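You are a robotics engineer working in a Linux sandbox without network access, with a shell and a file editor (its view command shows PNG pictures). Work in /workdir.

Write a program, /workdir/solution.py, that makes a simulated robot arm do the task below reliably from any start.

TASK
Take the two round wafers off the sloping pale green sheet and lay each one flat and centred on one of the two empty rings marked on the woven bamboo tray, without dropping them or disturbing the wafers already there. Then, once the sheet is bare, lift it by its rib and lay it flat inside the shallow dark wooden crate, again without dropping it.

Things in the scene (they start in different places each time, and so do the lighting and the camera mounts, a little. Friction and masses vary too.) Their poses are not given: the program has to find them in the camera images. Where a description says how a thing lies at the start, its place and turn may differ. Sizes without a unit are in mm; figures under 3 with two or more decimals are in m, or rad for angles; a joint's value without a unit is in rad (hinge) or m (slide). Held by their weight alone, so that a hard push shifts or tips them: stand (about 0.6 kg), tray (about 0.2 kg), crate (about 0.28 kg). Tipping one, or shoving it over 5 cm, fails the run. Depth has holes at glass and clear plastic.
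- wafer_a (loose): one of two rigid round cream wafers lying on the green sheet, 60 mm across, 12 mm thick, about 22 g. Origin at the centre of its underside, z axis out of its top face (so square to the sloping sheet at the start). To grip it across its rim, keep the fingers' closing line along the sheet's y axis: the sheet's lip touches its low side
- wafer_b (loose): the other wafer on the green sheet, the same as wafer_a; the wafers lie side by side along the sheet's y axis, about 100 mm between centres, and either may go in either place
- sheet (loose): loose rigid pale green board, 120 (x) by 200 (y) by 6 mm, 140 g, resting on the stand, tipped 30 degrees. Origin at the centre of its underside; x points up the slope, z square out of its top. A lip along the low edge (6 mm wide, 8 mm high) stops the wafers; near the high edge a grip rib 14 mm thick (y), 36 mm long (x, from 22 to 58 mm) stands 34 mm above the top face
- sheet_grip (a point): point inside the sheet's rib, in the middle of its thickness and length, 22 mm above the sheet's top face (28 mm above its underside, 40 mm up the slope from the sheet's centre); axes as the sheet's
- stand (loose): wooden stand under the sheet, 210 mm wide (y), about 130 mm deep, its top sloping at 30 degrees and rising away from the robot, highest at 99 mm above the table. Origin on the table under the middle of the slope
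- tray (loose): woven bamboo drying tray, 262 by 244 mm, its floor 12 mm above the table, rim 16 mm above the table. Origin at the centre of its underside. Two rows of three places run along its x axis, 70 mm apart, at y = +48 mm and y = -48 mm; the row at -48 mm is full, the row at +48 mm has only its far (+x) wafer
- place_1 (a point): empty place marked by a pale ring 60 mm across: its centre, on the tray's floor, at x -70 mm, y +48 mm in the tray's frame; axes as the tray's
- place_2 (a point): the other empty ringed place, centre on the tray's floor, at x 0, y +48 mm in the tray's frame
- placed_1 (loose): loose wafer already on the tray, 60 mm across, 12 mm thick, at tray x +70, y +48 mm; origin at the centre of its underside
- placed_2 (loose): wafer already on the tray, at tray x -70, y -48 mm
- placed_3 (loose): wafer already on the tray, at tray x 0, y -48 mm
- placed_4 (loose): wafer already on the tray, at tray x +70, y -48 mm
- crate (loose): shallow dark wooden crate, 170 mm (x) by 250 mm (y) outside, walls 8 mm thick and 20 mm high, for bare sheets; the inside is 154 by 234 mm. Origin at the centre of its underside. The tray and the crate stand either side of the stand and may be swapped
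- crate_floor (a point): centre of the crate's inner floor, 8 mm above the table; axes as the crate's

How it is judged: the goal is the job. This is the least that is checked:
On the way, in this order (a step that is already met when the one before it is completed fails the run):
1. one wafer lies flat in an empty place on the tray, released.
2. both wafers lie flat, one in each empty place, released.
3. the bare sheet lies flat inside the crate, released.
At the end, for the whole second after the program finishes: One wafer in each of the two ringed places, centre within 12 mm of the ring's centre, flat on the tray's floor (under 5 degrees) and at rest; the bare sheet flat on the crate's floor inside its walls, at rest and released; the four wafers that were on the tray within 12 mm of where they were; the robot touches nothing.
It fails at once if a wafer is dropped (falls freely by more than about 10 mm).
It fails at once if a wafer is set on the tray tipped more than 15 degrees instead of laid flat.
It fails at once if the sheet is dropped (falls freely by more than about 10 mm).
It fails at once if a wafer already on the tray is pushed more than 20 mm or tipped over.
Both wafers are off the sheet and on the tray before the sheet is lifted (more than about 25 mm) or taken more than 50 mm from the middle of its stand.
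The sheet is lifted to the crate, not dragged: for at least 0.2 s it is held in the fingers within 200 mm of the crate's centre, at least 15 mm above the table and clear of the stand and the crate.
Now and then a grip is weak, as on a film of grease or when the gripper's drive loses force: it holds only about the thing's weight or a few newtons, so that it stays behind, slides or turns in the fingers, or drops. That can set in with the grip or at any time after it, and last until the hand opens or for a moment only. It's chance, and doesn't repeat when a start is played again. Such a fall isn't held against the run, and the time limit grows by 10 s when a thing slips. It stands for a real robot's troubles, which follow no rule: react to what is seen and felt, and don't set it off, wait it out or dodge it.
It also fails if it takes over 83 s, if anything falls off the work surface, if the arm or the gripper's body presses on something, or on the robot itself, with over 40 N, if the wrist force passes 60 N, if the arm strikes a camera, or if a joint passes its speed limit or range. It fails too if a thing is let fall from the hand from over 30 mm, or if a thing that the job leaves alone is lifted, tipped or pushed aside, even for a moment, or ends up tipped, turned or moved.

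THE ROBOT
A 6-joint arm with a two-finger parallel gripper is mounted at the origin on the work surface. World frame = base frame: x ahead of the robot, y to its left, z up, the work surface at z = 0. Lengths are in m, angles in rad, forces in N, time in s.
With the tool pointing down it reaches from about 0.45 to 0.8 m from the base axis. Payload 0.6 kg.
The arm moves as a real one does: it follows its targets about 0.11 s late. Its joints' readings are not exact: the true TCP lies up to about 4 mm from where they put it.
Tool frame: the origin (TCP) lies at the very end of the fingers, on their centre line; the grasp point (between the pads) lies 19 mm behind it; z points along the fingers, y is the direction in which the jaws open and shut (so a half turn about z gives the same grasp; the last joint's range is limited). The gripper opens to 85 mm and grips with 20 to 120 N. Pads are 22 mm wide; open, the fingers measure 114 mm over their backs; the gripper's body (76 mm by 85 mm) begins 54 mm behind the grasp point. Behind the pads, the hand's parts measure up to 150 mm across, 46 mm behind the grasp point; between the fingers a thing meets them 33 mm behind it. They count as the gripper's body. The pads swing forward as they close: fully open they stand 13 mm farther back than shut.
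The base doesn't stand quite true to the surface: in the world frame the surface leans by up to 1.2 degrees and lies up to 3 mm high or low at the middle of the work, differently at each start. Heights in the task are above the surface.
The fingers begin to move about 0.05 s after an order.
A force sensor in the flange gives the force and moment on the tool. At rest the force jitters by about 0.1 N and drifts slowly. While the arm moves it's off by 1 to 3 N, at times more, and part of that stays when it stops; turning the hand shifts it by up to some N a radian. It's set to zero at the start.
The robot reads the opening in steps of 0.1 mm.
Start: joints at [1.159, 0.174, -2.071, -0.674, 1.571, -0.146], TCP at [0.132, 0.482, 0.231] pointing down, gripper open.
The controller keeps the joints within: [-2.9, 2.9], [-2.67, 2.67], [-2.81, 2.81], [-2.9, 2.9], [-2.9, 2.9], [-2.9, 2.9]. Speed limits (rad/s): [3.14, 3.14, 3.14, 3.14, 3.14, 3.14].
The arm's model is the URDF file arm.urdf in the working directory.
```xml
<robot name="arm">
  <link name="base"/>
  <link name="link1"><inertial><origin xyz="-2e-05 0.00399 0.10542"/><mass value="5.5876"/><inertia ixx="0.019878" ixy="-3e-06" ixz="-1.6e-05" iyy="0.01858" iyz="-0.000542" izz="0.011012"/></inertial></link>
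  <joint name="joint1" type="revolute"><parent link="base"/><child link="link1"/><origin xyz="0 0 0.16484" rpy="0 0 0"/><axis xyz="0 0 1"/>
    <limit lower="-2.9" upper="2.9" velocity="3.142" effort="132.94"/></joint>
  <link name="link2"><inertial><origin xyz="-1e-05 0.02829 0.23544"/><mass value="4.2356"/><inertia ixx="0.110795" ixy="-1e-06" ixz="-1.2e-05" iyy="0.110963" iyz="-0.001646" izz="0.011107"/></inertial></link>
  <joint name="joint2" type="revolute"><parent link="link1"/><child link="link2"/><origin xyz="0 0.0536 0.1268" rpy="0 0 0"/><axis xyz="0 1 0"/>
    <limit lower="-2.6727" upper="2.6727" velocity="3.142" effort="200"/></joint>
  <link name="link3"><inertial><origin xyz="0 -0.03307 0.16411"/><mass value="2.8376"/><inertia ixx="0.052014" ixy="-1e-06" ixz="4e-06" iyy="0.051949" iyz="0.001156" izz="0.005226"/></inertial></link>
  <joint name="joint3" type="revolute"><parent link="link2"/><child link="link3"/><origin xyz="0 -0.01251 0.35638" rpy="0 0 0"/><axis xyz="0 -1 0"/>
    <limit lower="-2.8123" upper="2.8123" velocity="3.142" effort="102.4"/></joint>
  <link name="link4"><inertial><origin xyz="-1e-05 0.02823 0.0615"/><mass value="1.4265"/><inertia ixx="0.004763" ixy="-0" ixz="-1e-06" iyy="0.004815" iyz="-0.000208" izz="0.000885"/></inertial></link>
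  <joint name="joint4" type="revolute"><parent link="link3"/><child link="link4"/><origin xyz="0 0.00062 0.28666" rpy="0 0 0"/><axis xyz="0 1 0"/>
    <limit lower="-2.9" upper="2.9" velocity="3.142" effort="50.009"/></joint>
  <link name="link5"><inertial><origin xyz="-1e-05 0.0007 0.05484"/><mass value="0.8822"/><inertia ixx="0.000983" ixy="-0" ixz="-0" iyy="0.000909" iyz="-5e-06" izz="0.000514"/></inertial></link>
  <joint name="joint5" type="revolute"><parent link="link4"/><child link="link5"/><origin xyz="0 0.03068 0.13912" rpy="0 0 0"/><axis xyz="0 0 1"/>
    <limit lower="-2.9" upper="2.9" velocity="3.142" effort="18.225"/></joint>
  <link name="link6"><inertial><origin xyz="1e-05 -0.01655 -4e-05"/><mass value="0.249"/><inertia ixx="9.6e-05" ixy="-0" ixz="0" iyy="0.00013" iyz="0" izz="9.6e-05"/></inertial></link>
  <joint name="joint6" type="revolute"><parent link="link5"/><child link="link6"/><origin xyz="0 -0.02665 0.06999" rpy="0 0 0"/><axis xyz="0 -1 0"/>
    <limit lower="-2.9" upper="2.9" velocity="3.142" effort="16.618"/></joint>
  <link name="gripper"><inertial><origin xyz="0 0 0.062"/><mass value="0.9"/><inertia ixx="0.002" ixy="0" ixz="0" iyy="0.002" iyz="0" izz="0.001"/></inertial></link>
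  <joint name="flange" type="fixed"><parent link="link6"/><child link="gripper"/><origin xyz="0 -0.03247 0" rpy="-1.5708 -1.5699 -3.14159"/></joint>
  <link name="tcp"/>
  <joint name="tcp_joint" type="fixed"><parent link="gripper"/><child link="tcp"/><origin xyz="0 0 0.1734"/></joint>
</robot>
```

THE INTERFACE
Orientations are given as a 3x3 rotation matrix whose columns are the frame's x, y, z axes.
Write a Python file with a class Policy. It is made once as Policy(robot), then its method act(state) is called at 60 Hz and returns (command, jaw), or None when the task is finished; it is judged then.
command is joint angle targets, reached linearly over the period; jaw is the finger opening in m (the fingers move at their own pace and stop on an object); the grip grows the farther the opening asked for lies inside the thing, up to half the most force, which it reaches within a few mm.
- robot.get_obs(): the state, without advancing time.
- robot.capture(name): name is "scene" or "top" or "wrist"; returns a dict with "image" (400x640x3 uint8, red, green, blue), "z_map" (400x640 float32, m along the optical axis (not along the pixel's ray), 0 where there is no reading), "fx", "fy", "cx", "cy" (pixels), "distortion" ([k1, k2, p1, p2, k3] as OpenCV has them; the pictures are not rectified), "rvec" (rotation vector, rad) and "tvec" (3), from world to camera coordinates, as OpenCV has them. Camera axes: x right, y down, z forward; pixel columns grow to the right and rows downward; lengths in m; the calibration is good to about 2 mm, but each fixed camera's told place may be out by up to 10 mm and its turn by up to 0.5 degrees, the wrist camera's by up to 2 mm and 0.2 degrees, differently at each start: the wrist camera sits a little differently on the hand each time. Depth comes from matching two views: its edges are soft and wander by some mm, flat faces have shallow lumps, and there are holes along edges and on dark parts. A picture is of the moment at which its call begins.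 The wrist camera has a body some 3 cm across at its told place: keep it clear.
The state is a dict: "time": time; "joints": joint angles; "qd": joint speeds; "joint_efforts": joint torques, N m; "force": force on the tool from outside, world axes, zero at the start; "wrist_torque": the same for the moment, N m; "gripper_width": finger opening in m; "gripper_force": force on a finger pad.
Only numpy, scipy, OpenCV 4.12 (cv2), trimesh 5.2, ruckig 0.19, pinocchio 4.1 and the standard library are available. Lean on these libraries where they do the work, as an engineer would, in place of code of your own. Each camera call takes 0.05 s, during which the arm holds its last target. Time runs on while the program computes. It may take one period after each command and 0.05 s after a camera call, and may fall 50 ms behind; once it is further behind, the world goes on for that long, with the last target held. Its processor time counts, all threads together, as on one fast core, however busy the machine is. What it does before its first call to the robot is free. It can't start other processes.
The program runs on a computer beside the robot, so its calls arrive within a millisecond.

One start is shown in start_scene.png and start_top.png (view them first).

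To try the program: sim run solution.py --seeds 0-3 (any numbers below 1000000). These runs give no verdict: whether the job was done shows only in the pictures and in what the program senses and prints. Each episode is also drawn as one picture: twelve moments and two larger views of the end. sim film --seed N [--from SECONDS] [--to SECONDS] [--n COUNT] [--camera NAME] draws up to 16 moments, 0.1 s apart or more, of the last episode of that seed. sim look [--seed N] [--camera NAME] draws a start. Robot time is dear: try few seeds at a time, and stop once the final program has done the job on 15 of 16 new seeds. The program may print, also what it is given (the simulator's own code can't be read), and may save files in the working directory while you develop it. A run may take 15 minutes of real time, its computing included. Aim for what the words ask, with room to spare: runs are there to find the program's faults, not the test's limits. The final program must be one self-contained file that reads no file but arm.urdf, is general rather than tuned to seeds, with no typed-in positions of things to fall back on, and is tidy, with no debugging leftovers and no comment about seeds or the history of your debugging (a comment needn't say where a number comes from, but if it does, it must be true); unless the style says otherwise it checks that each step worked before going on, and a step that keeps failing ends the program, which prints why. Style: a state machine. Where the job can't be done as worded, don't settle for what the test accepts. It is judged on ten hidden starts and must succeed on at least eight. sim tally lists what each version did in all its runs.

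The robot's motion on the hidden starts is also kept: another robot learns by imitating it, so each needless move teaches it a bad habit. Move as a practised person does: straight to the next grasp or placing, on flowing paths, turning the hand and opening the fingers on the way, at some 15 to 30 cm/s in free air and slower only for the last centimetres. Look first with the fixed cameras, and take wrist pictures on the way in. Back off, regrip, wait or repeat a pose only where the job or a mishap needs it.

View /workdir/start_scene.png

View /workdir/start_top.png

```bash
cd /workdir; ls -la; sim --help; sim run --help; sim film --help; sim look --help; nproc; python3 --version; cat arm.urdf | head -5
```

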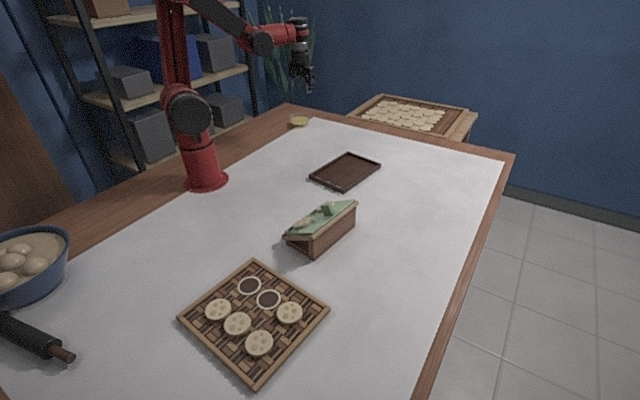

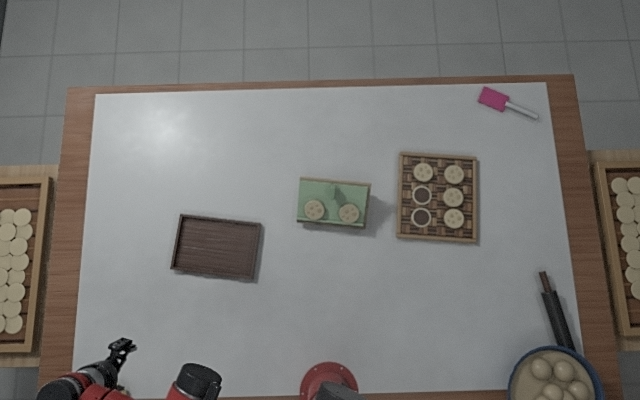

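```text
total 728
drwxr-xr-x  3 agent agent   4096 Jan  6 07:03 .
drwxr-xr-x 23 root  root    4096 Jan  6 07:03 ..
-rw-r--r--  1 agent agent   3061 Jan  1  1970 arm.urdf
drwxr-xr-x  2 agent agent   4096 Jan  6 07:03 pics
-rw-r--r--  1 agent agent 403208 Jan  1  1970 start_scene.png
-rw-r--r--  1 agent agent 320176 Jan  1  1970 start_top.png
usage: sim [-h] {run,look,film,tally} ...

positional arguments:
  {run,look,film,tally}

options:
  -h, --help            show this help message and exit
usage: sim run [-h] [--seeds SEEDS] [--film] program

positional arguments:
  program

options:
  -h, --help     show this help message and exit
  --seeds SEEDS
  --film
usage: sim film [-h] [--seed SEED] [--from START] [--to STOP] [--n N]
                [--camera CAMERA]

options:
  -h, --help       show this help message and exit
  --seed SEED
  --from START
  --to STOP
  --n N
  --camera CAMERA
usage: sim look [-h] [--seed SEED] [--camera CAMERA]

options:
  -h, --help       show this help message and exit
  --seed SEED
  --camera CAMERA
4
Python 3.13.15
<robot name="arm">
  <link name="base"/>
  <link name="link1"><inertial><origin xyz="-2e-05 0.00399 0.10542"/><mass value="5.5876"/><inertia ixx="0.019878" ixy="-3e-06" ixz="-1.6e-05" iyy="0.01858" iyz="-0.000542" izz="0.011012"/></inertial></link>
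  <joint name="joint1" type="revolute"><parent link="base"/><child link="link1"/><origin xyz="0 0 0.16484" rpy="0 0 0"/><axis xyz="0 0 1"/>
    <limit lower="-2.9" upper="2.9" velocity="3.142" effort="132.94"/></joint>
```

```bash
cd /workdir; mkdir -p dev data; cat > dev/grab.py <<'E'
import numpy as np, pickle, time, os
class Policy:
    def __init__(s, robot): s.r=robot
    def act(s, st):
        d={n:s.r.capture(n) for n in ("top","scene","wrist")}
        d['st']=st
        n=len([f for f in os.listdir('/workdir/data') if f.startswith('g')])
        pickle.dump(d,open(f'/workdir/data/g{time.time_ns()}.pkl','wb'))
        print(st)
        for k in ("top","scene","wrist"): print(k,{a:b for a,b in d[k].items() if a not in('image','z_map')})
        return None
E
sim run dev/grab.py --seeds 0-5; ls data pics
```

```text
seed 0: ran (1.45 s)
  peaks (forces smoothed over 0.04 s; joint_speed as a share of its limit): {'wrist_N': 0.44, 'joint_speed': 0.0}
  printed:
    {'time': 0.0, 'joints': array([ 1.15871003,  0.1795914 , -2.07988676, -0.66848373,  1.57082155,
           -0.14624689]), 'qd': array([ 2.27328506e-03, -4.50915766e-03,  3.98010674e-03, -5.28323413e-03,
           -1.89814958e-03,  8.93573411e-05]), 'joint_efforts': array([-8.58953108e-02, -2.23801236e+01,  1.57651001e+01, -4.76079326e+00,
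           -7.13535264e-03,  2.08446851e-03]), 'force': array([0., 0., 0.]), 'wrist_torque': array([-6.89360063e-05, -9.69951632e-04,  5.86733829e-04]), 'gripper_force': 0.0, 'gripper_width': 0.08544600000000001}
    top {'fx': 401.72030139974294, 'fy': 401.72030139974294, 'cx': 322.17974897618757, 'cy': 201.04736398267724, 'distortion': array([-0.01255574,  0.        ,  0.        ,  0.        ,  0.        ]), 'rvec': array([ 2.10749692, -2.13090887,  0.18986456]), 'tvec': array([-0.01783424,  0.54852711,  1.13464735])}
    scene {'fx': 330.8475138837199, 'fy': 330.8475138837199, 'cx': 321.19694042947134, 'cy': 204.11487756150734, 'distortion': array([0.00297137, 0.        , 0.        , 0.        , 0.        ]), 'rvec': array([ 2.17261859,  0.65186866, -0.30278556]), 'tvec': array([-0.43504513, -0.11642925,  1.28396195])}
    wrist {'fx': 384.783882784924, 'fy': 384.783882784924, 'cx': 324.88743227634865, 'cy': 201.1309173807543, 'distortion': array([-0.06246693,  0.        ,  0.        ,  0.        ,  0.        ]), 'rvec': array([-2.77147416,  0.37259127,  0.06848923]), 'tvec': array([0.00689022, 0.42204259, 0.54019986])}
seed 1: ran (1.45 s)
  peaks (forces smoothed over 0.04 s; joint_speed as a share of its limit): {'wrist_N': 0.03, 'joint_speed': 0.0}
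  printed:
    {'time': 0.0, 'joints': array([ 1.15886511,  0.1737344 , -2.0708912 , -0.66864867,  1.57085906,
           -0.14618923]), 'qd': array([-0.00011578,  0.00034307, -0.00244937, -0.00021644,  0.00308403,
            0.0025145 ]), 'joint_efforts': array([-3.69588239e-01, -2.42476214e+01,  1.75147541e+01, -4.60679339e+00,
           -1.21697907e-02,  4.82761096e-03]), 'force': array([0., 0., 0.]), 'wrist_torque': array([0.01124229, 0.00749443, 0.00423622]), 'gripper_force': 0.0, 'gripper_width': 0.08544600000000001}
    top {'fx': 401.72030139974294, 'fy': 401.72030139974294, 'cx': 322.17974897618757, 'cy': 201.04736398267724, 'distortion': array([-0.01255574,  0.        ,  0.        ,  0.        ,  0.        ]), 'rvec': array([ 2.10378333, -2.14693612,  0.18725937]), 'tvec': array([0.00769503, 0.54056482, 1.15745261])}
    scene {'fx': 330.8475138837199, 'fy': 330.8475138837199, 'cx': 321.19694042947134, 'cy': 204.11487756150734, 'distortion': array([0.00297137, 0.        , 0.        , 0.        , 0.        ]), 'rvec': array([ 2.14058887,  0.62314702, -0.32094309]), 'tvec': array([-0.44448452, -0.1040045 ,  1.27532671])}
    wrist {'fx': 384.783882784924, 'fy': 384.783882784924, 'cx': 324.88743227634865, 'cy': 201.1309173807543, 'distortion': array([-0.06246693,  0.        ,  0.        ,  0.        ,  0.        ]), 'rvec': array([-2.78676892,  0.37498976,  0.06263095]), 'tvec': array([0.00574796, 0.42977798, 0.54218182])}
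seed 2: ran (1.45 s)
  peaks (forces smoothed over 0.04 s; joint_speed as a share of its limit): {'wrist_N': 0.43, 'joint_speed': 0.0}
  printed:
    {'time': 0.0, 'joints': array([ 1.1587297 ,  0.17963507, -2.07987981, -0.6684908 ,  1.57079677,
           -0.14617181]), 'qd': array([-0.00014651, -0.00527517,  0.00850631, -0.00400211,  0.00190174,
           -0.00217468]), 'joint_efforts': array([ 3.17448254e-02, -2.24783503e+01,  1.57243195e+01, -4.75615477e+00,
           -4.01633303e-03, -3.68124293e-03]), 'force': array([0., 0., 0.]), 'wrist_torque': array([-0.00017258,  0.00163326,  0.00123163]), 'gripper_force': 0.0, 'gripper_width': 0.08544600000000001}
    top {'fx': 401.72030139974294, 'fy': 401.72030139974294, 'cx': 322.17974897618757, 'cy': 201.04736398267724, 'distortion': array([-0.01255574,  0.        ,  0.        ,  0.        ,  0.        ]), 'rvec': array([ 2.13892665, -2.10722327,  0.2220909 ]), 'tvec': array([-0.02997465,  0.55128155,  1.15481277])}
    scene {'fx': 330.8475138837199, 'fy': 330.8475138837199, 'cx': 321.19694042947134, 'cy': 204.11487756150734, 'distortion': array([0.00297137, 0.        , 0.        , 0.        , 0.        ]), 'rvec': array([ 2.17582461,  0.65209716, -0.32085822]), 'tvec': array([-0.43595381, -0.13249297,  1.27768025])}
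    wrist {'fx': 384.783882784924, 'fy': 384.783882784924, 'cx': 324.88743227634865, 'cy': 201.1309173807543, 'distortion': array([-0.06246693,  0.        ,  0.        ,  0.        ,  0.        ]), 'rvec': array([-2.77147253,  0.37263795,  0.06848418]), 'tvec': array([0.00688701, 0.42205501, 0.54019886])}
seed 3: ran (1.45 s)
  peaks (forces smoothed over 0.04 s; joint_speed as a share of its limit): {'wrist_N': 0.05, 'joint_speed': 0.0}
  printed:
    {'time': 0.0, 'joints': array([ 1.15855454,  0.1737235 , -2.07998849, -0.66853692,  1.57079422,
           -0.14620108]), 'qd': array([-0.00038467,  0.0010765 ,  0.00054319,  0.00079756, -0.00034023,
           -0.00117828]), 'joint_efforts': array([ 4.14708545e-01, -2.46689808e+01,  1.56236140e+01, -4.64188887e+00,
            2.04699902e-02, -6.98401054e-04]), 'force': array([0., 0., 0.]), 'wrist_torque': array([-0.00885043,  0.00138622,  0.00674691]), 'gripper_force': 0.0, 'gripper_width': 0.08544600000000001}
    top {'fx': 401.72030139974294, 'fy': 401.72030139974294, 'cx': 322.17974897618757, 'cy': 201.04736398267724, 'distortion': array([-0.01255574,  0.        ,  0.        ,  0.        ,  0.        ]), 'rvec': array([ 2.14499683, -2.0971623 ,  0.18043631]), 'tvec': array([-0.01136021,  0.52477001,  1.15982455])}
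    scene {'fx': 330.8475138837199, 'fy': 330.8475138837199, 'cx': 321.19694042947134, 'cy': 204.11487756150734, 'distortion': array([0.00297137, 0.        , 0.        , 0.        , 0.        ]), 'rvec': array([ 2.18322817,  0.67161395, -0.2937861 ]), 'tvec': array([-0.43338943, -0.15278978,  1.27911536])}
    wrist {'fx': 384.783882784924, 'fy': 384.783882784924, 'cx': 324.88743227634865, 'cy': 201.1309173807543, 'distortion': array([-0.06246693,  0.        ,  0.        ,  0.        ,  0.        ]), 'rvec': array([-2.7777917 ,  0.37395412,  0.06600244]), 'tvec': array([0.00655923, 0.42401999, 0.54080705])}
seed 4: ran (1.45 s)
  peaks (forces smoothed over 0.04 s; joint_speed as a share of its limit): {'wrist_N': 0.03, 'joint_speed': 0.0}
  printed:
    {'time': 0.0, 'joints': array([ 1.15882331,  0.17373523, -2.0708836 , -0.66857582,  1.57084665,
           -0.1462022 ]), 'qd': array([ 0.00029436,  0.00025223, -0.00068321, -0.00164131, -0.0011578 ,
            0.00072679]), 'joint_efforts': array([-3.34574019e-01, -2.42513133e+01,  1.75147433e+01, -4.60603575e+00,
           -1.61220265e-02, -2.77129668e-03]), 'force': array([0., 0., 0.]), 'wrist_torque': array([ 0.00157   , -0.00293642,  0.013741  ]), 'gripper_force': 0.0, 'gripper_width': 0.08544600000000001}
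    top {'fx': 401.72030139974294, 'fy': 401.72030139974294, 'cx': 322.17974897618757, 'cy': 201.04736398267724, 'distortion': array([-0.01255574,  0.        ,  0.        ,  0.        ,  0.        ]), 'rvec': array([ 2.21843487, -2.02182434,  0.19423294]), 'tvec': array([-0.05249795,  0.54146399,  1.15886585])}
    scene {'fx': 330.8475138837199, 'fy': 330.8475138837199, 'cx': 321.19694042947134, 'cy': 204.11487756150734, 'distortion': array([0.00297137, 0.        , 0.        , 0.        , 0.        ]), 'rvec': array([ 2.1566826 ,  0.65846521, -0.35385682]), 'tvec': array([-0.42351916, -0.08833935,  1.28816185])}
    wrist {'fx': 384.783882784924, 'fy': 384.783882784924, 'cx': 324.88743227634865, 'cy': 201.1309173807543, 'distortion': array([-0.06246693,  0.        ,  0.        ,  0.        ,  0.        ]), 'rvec': array([-2.7867193 ,  0.37505294,  0.06263299]), 'tvec': array([0.00574156, 0.4297558 , 0.54218726])}
seed 5: ran (1.45 s)
  peaks (forces smoothed over 0.04 s; joint_speed as a share of its limit): {'wrist_N': 0.04, 'joint_speed': 0.0}
  printed:
    {'time': 0.0, 'joints': array([ 1.15875273,  0.17370608, -2.07996265, -0.66861277,  1.57084642,
           -0.14622957]), 'qd': array([ 0.00150511,  0.0027012 , -0.0007697 , -0.00168601,  0.00136871,
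           -0.00023831]), 'joint_efforts': array([-1.07464315e-01, -2.47248611e+01,  1.55934347e+01, -4.63956012e+00,
           -1.53211674e-02,  2.36285851e-03]), 'force': array([0., 0., 0.]), 'wrist_torque': array([-0.01322421, -0.0046511 , -0.00112821]), 'gripper_force': 0.0, 'gripper_width': 0.08544600000000001}
    top {'fx': 401.72030139974294, 'fy': 401.72030139974294, 'cx': 322.17974897618757, 'cy': 201.04736398267724, 'distortion': array([-0.01255574,  0.        ,  0.        ,  0.        ,  0.        ]), 'rvec': array([ 2.10533951, -2.14523129,  0.19741014]), 'tvec': array([-0.01103175,  0.53559807,  1.14304105])}
    scene {'fx': 330.8475138837199, 'fy': 330.8475138837199, 'cx': 321.19694042947134, 'cy': 204.11487756150734, 'distortion': array([0.00297137, 0.        , 0.        , 0.        , 0.        ]), 'rvec': array([ 2.15019896,  0.65072783, -0.28880433]), 'tvec': array([-0.44867047, -0.12439259,  1.27880973])}
    wrist {'fx': 384.783882784924, 'fy': 384.783882784924, 'cx': 324.88743227634865, 'cy': 201.1309173807543, 'distortion': array([-0.06246693,  0.        ,  0.        ,  0.        ,  0.        ]), 'rvec': array([-2.77790092,  0.37367147,  0.06603374]), 'tvec': array([0.00659068, 0.42405975, 0.54079938])}
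6 run
data:
g1799219017522215399.pkl
g1799219017668529320.pkl
g1799219017916415565.pkl
g1799219017981476354.pkl
g1799219022910482430.pkl
g1799219022919101468.pkl

pics:
```

```bash
cd /workdir; cat > dev/v.py <<'E'
import pickle,glob,cv2,numpy as np
fs=sorted(glob.glob('data/g*.pkl'))
D=[pickle.load(open(f,'rb')) for f in fs]
ims=[d['top']['image'][:,:,::-1] for d in D]
cv2.imwrite('dev/a.png',np.vstack([np.hstack(ims[i:i+2]) for i in (0,2,4)]))
d=D[0]
def dep(z): 
    return cv2.applyColorMap(np.clip((z-np.percentile(z[z>0],1))/0.3*255,0,255).astype(np.uint8),cv2.COLORMAP_TURBO)*(z>0)[...,None]
def cloud(c):
    K=np.array([[c['fx'],0,c['cx']],[0,c['fy'],c['cy']],[0,0,1]])
    u,v=np.meshgrid(np.arange(640.),np.arange(400.))
    n=cv2.undistortPoints(np.stack([u,v],-1).reshape(-1,1,2),K,c['distortion']).reshape(400,640,2)
    P=np.dstack([n,np.ones((400,640))])*c['z_map'][...,None]
    R=cv2.Rodrigues(c['rvec'])[0]
    print(-R.T@c['tvec'],R[2])
    return (P-c['tvec'])@R
rows=[]
for k in ('top','scene','wrist'):
    P=cloud(d[k]); h=cv2.applyColorMap(np.clip((P[...,2]+.02)/.07*255,0,255).astype(np.uint8),cv2.COLORMAP_TURBO)*(d[k]['z_map']>0)[...,None]
    rows.append(np.hstack([d[k]['image'][:,:,::-1],h]))
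cv2.imwrite('dev/b.png',np.vstack(rows))
import pinocchio as pin
m=pin.buildModelFromUrdf('arm.urdf');dd=m.createData()
for d in D:
    pin.framesForwardKinematics(m,dd,d['st']['joints']);T=dd.oMf[m.getFrameId('tcp')].homogeneous
    c=d['wrist'];C=np.eye(4);C[:3,:3]=cv2.Rodrigues(c['rvec'])[0];C[:3,3]=c['tvec']
    print(np.round(np.linalg.inv(T)@np.linalg.inv(C),4))
print(T)
E
python3 dev/v.py
```

View /workdir/dev/a.png

View /workdir/dev/b.png

```text
[ 0.30737051 -0.01593517  1.23530362] [ 0.18014295  0.01359087 -0.98354654]
[ 0.95161594 -0.6618347   0.70972469] [-0.41865554  0.64294363 -0.64136653]
[0.14769844 0.56147079 0.3677553 ] [-0.08955562 -0.32241056 -0.94235408]
[[-9.000e-04 -9.470e-01 -3.212e-01  8.350e-02]
 [ 1.000e+00 -1.200e-03  6.000e-04 -5.200e-03]
 [-1.000e-03 -3.212e-01  9.470e-01 -1.427e-01]
 [ 0.000e+00  0.000e+00  0.000e+00  1.000e+00]]
[[-9.000e-04 -9.468e-01 -3.219e-01  8.340e-02]
 [ 1.000e+00 -1.100e-03  5.000e-04 -5.200e-03]
 [-8.000e-04 -3.219e-01  9.468e-01 -1.423e-01]
 [ 0.000e+00  0.000e+00  0.000e+00  1.000e+00]]
[[-9.000e-04 -9.471e-01 -3.211e-01  8.350e-02]
 [ 1.000e+00 -1.100e-03  6.000e-04 -5.200e-03]
 [-9.000e-04 -3.211e-01  9.471e-01 -1.427e-01]
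 [ 0.000e+00  0.000e+00  0.000e+00  1.000e+00]]
[[-9.000e-04 -9.468e-01 -3.219e-01  8.340e-02]
 [ 1.000e+00 -1.100e-03  5.000e-04 -5.200e-03]
 [-8.000e-04 -3.219e-01  9.468e-01 -1.423e-01]
 [ 0.000e+00  0.000e+00  0.000e+00  1.000e+00]]
[[-9.000e-04 -9.470e-01 -3.212e-01  8.350e-02]
 [ 1.000e+00 -1.200e-03  6.000e-04 -5.200e-03]
 [-9.000e-04 -3.212e-01  9.470e-01 -1.427e-01]
 [ 0.000e+00  0.000e+00  0.000e+00  1.000e+00]]
[[-9.000e-04 -9.471e-01 -3.211e-01  8.350e-02]
 [ 1.000e+00 -1.100e-03  6.000e-04 -5.200e-03]
 [-9.000e-04 -3.211e-01  9.471e-01 -1.428e-01]
 [ 0.000e+00  0.000e+00  0.000e+00  1.000e+00]]
[[ 2.63512414e-01  9.64653618e-01 -2.14598696e-03  1.31262500e-01]
 [ 9.64642075e-01 -2.63519912e-01 -4.78781124e-03  4.81201163e-01]
 [-5.18408973e-03 -8.08461616e-04 -9.99986236e-01  2.30171691e-01]
 [ 0.00000000e+00  0.00000000e+00  0.00000000e+00  1.00000000e+00]]
```

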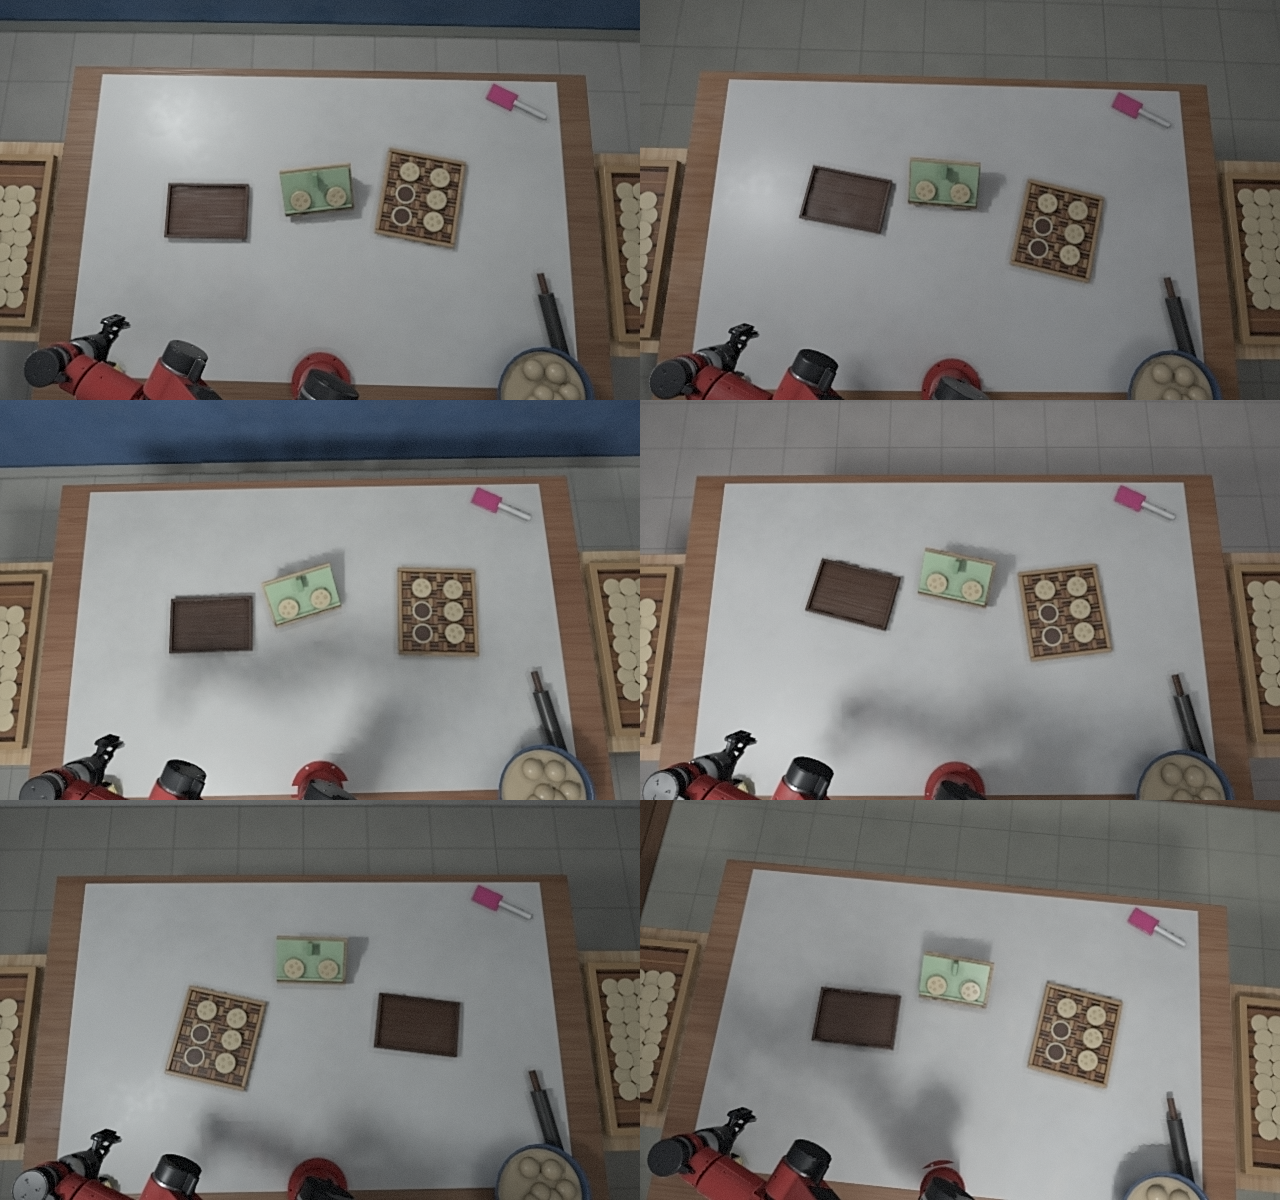

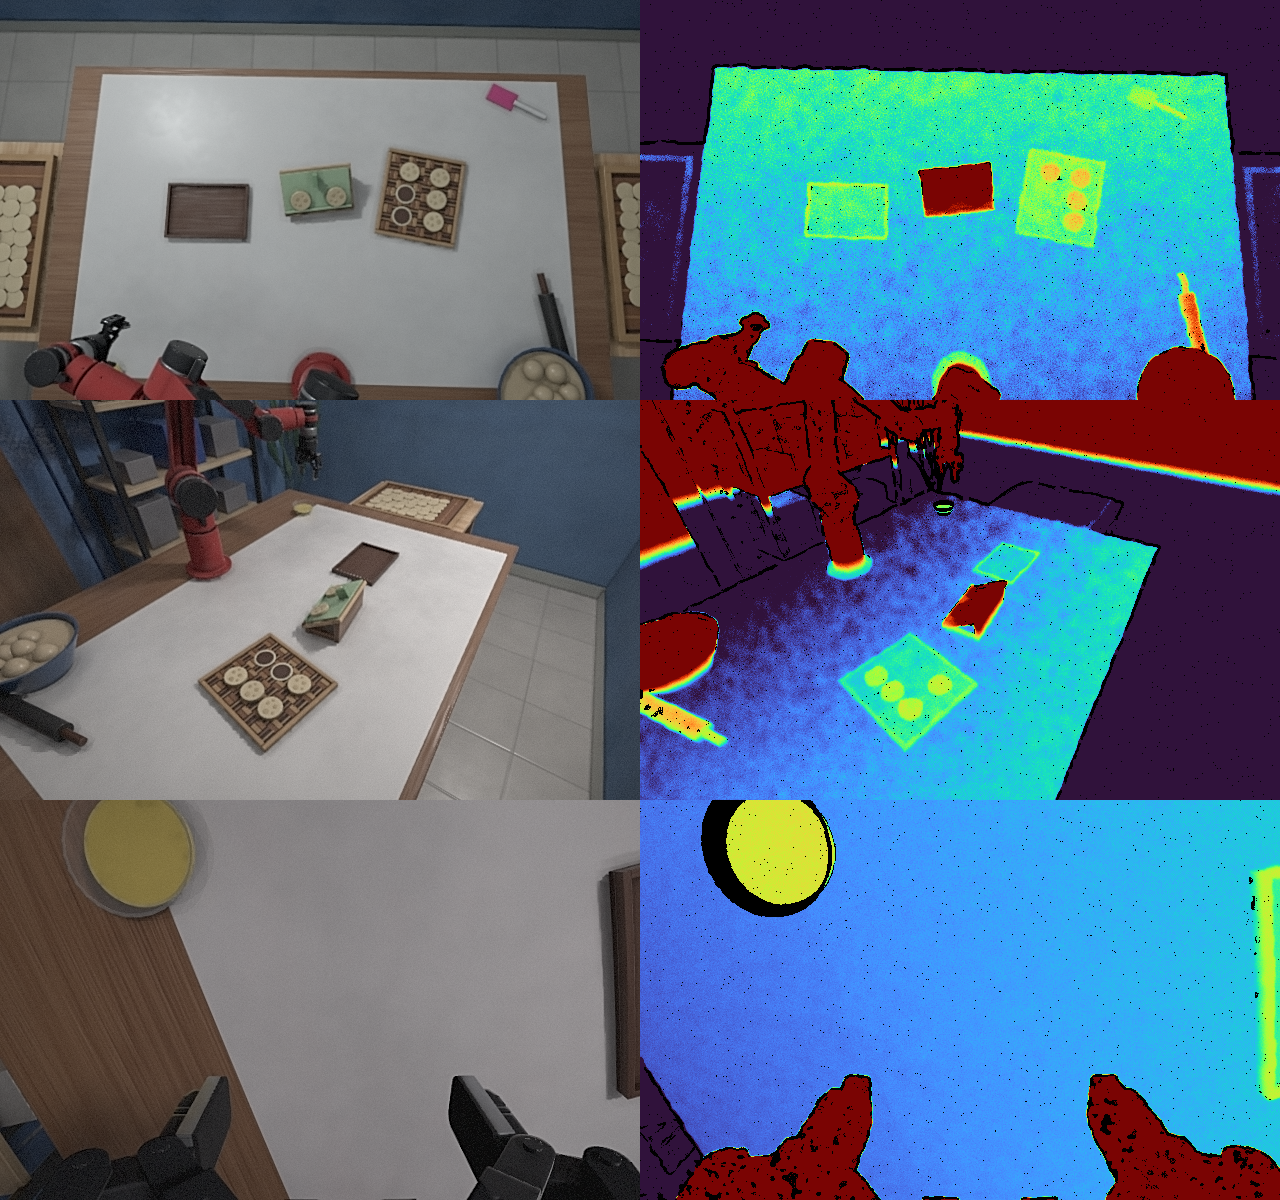

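```bash
cd /workdir; cat > dev/v2.py <<'E'
import pickle,glob,cv2,numpy as np
fs=sorted(glob.glob('data/g*.pkl'))
D=[pickle.load(open(f,'rb')) for f in fs]
rows=[]
for d in (D[0],D[2],D[4],D[5]):
    im=d['top']['image'][130:300,150:490]
    f=cv2.GaussianBlur(im,(0,0),0.8).astype(np.float32)+1
    w=np.median(f.reshape(-1,3),0); print(w); f/=w
    a=np.log(f[...,0]/f[...,1]); b=np.log(f[...,1]/f[...,2])
    cm=lambda x,lo,hi: cv2.applyColorMap(np.clip((x-lo)/(hi-lo)*255,0,255).astype(np.uint8),cv2.COLORMAP_TURBO)
    rows.append(np.hstack([im[...,::-1],cm(a,-.3,.3),cm(b,-.1,.5)]))
cv2.imwrite('dev/a.png',cv2.resize(np.vstack(rows),None,fx=1.9,fy=1.9,interpolation=cv2.INTER_NEAREST))
E
python3 dev/v2.py
```

View /workdir/dev/a.png

```text
[150. 153. 153.]
[153. 156. 152.]
[138. 142. 141.]
[151. 153. 150.]
```

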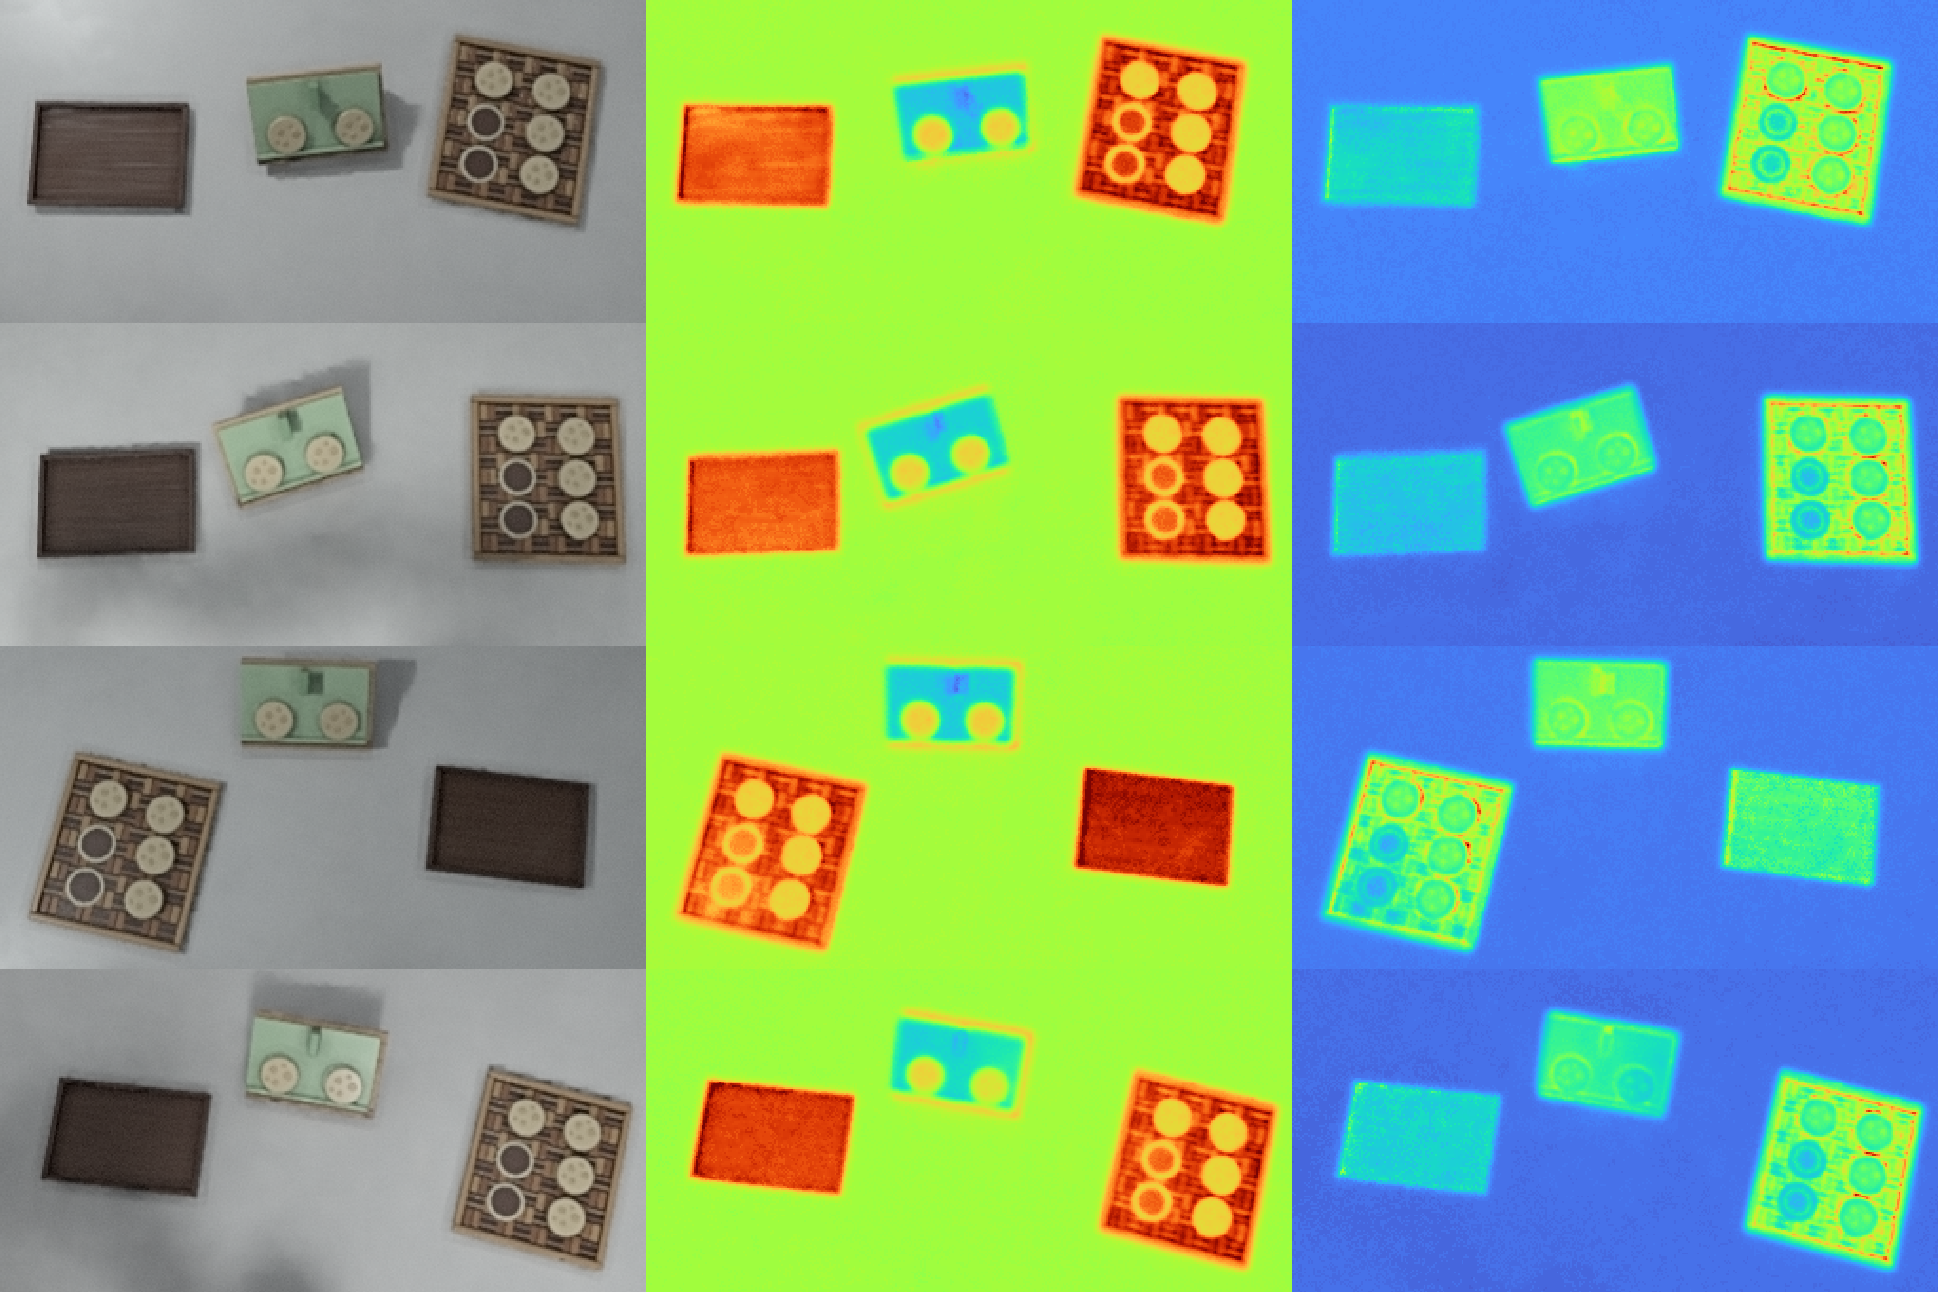

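```bash
cd /workdir; cat > dev/base.py <<'E'
import cv2, numpy as np, pinocchio as pin
DT=1/60
def pose(R,p):
    T=np.eye(4);T[:3,:3]=R;T[:3,3]=p;return T
def shift(x=0,y=0,z=0): return pose(np.eye(3),[x,y,z])
def unit(v): return v/np.linalg.norm(v)
def frame(p,z,x):
    z=unit(z);y=unit(np.cross(z,x));return pose(np.column_stack([np.cross(y,z),y,z]),p)
FLIP=np.diag([1.,-1,-1,1])
class Arm:
    def __init__(s):
        s.m=pin.buildModelFromUrdf('arm.urdf');s.d=s.m.createData();s.f=s.m.getFrameId('tcp')
    def fk(s,q):
        pin.framesForwardKinematics(s.m,s.d,q);return s.d.oMf[s.f].homogeneous.copy()
    def ik(s,T,q):
        for _ in range(20):
            C=s.fk(q);e=np.r_[T[:3,3]-C[:3,3],pin.log3(T[:3,:3]@C[:3,:3].T)]
            if abs(e).max()<1e-6:break
            J=pin.computeFrameJacobian(s.m,s.d,q,s.f,pin.LOCAL_WORLD_ALIGNED)
            q=q+J.T@np.linalg.solve(J@J.T+1e-6*np.eye(6),e)
        return q
def cloud(c):
    K=np.array([[c['fx'],0,c['cx']],[0,c['fy'],c['cy']],[0,0,1]])
    u,v=np.meshgrid(np.arange(640.),np.arange(400.))
    n=cv2.undistortPoints(np.stack([u,v],-1).reshape(-1,1,2),K,c['distortion']).reshape(400,640,2)
    P=np.dstack([n,np.ones((400,640))])*c['z_map'][...,None]
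    R=cv2.Rodrigues(c['rvec'])[0]
    return (P-c['tvec'])@R
E
cat > dev/tour.py <<'E'
import sys; sys.path.insert(0,'/workdir/dev')
E
cat dev/base.py >> dev/tour.py; cat >> dev/tour.py <<'E'
import pickle,time
class Policy:
    def __init__(s,r): s.r=r;s.a=Arm();s.g=None;s.log=[];s.caps=[];s.jaw=.085
    def act(s,st):
        s.st=st
        if s.g is None: s.q=st['joints'].copy();s.T=s.a.fk(s.q);s.g=s.run()
        try: next(s.g)
        except StopIteration:
            pickle.dump((s.log,s.caps),open(f'/workdir/data/t{time.time_ns()}.pkl','wb'));return None
        s.log.append((st,s.q.copy(),s.jaw));return s.q,s.jaw
    def cap(s,n='wrist'):
        st=s.r.get_obs();c=s.r.capture(n);c['st']=st;c['name']=n;s.caps.append(c);return c
    def go(s,T,d,capat=(),wait=.4):
        A=s.T;w=pin.log3(T[:3,:3]@A[:3,:3].T);n=int(d*60)
        for i in range(1,n+1):
            u=i/n;u=u**3*(10-15*u+6*u*u)
            s.T=pose(pin.exp3(w*u)@A[:3,:3],A[:3,3]+u*(T[:3,3]-A[:3,3]));s.q=s.a.ik(s.T,s.q);yield
            if i in [int(c*n) for c in capat]: s.cap()
        for i in range(int(wait*60)):yield
    def run(s):
        c=s.cap('top');P=cloud(c);f=cv2.GaussianBlur(c['image'],(0,0),1).astype(float)+1
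        a=np.log(f[...,0]/f[...,1]);m=(a<-.1)&(P[...,2]>.02)&(P[...,2]<.13)&(abs(P[...,1])<.2)&(P[...,0]>.4)
        g=P[m];c0=np.median(g,0);n=np.linalg.svd(g-g.mean(0),full_matrices=False)[2][2];n*=np.sign(n[2])
        S=frame(c0,n,np.array([0,0,1.]))
        yield
        yield from s.go(S@shift(-.024,0,.14)@FLIP,2.5,(.7,.85));s.cap()
        yield from s.go(S@shift(-.024,-.05,.08)@FLIP,.8,(.5,));s.cap()
        s.jaw=.06
        yield from s.go(S@shift(.04,0,.11)@FLIP,.8);s.cap()
        s.jaw=.014
        yield from s.go(pose(FLIP[:3,:3],[.55,-.3,.18]),1.8,(.75,));s.cap()
        s.jaw=.085
        yield from s.go(pose(FLIP[:3,:3],[.55,-.3,.10]),.8);s.cap()
        yield from s.go(pose(FLIP[:3,:3],[.55,-.3,.08]),1.2)
        yield from s.go(pose(FLIP[:3,:3],[.55,-.3,.2]),.8,wait=0)
        yield from s.go(pose(FLIP[:3,:3],[.6,.33,.18]),2.5);s.cap();s.cap('top');s.cap('scene')
E
sim run dev/tour.py --seeds 2-2;sim run dev/tour.py --seeds 4-4; ls data pics; python3 -c "import matplotlib"
```

```text
seed 2: ran (15.97 s)
  peaks (forces smoothed over 0.04 s; joint_speed as a share of its limit): {'wrist_N': 3.03, 'joint_speed': 0.48}
seed 2 drawn, picture: /workdir/pics/film_7_2.png
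1 run
seed 4: ran (15.97 s)
  peaks (forces smoothed over 0.04 s; joint_speed as a share of its limit): {'wrist_N': 2.92, 'joint_speed': 0.52}
seed 4 drawn, picture: /workdir/pics/film_8_4.png
1 run
data:
g1799219017522215399.pkl
g1799219017668529320.pkl
g1799219017916415565.pkl
g1799219017981476354.pkl
g1799219022910482430.pkl
g1799219022919101468.pkl
t1799219219614185953.pkl
t1799219234100697864.pkl

pics:
film_7_2.png
film_8_4.png
Traceback (most recent call last):
  File "<string>", line 1, in <module>
    import matplotlib
ModuleNotFoundError: No module named 'matplotlib'
```

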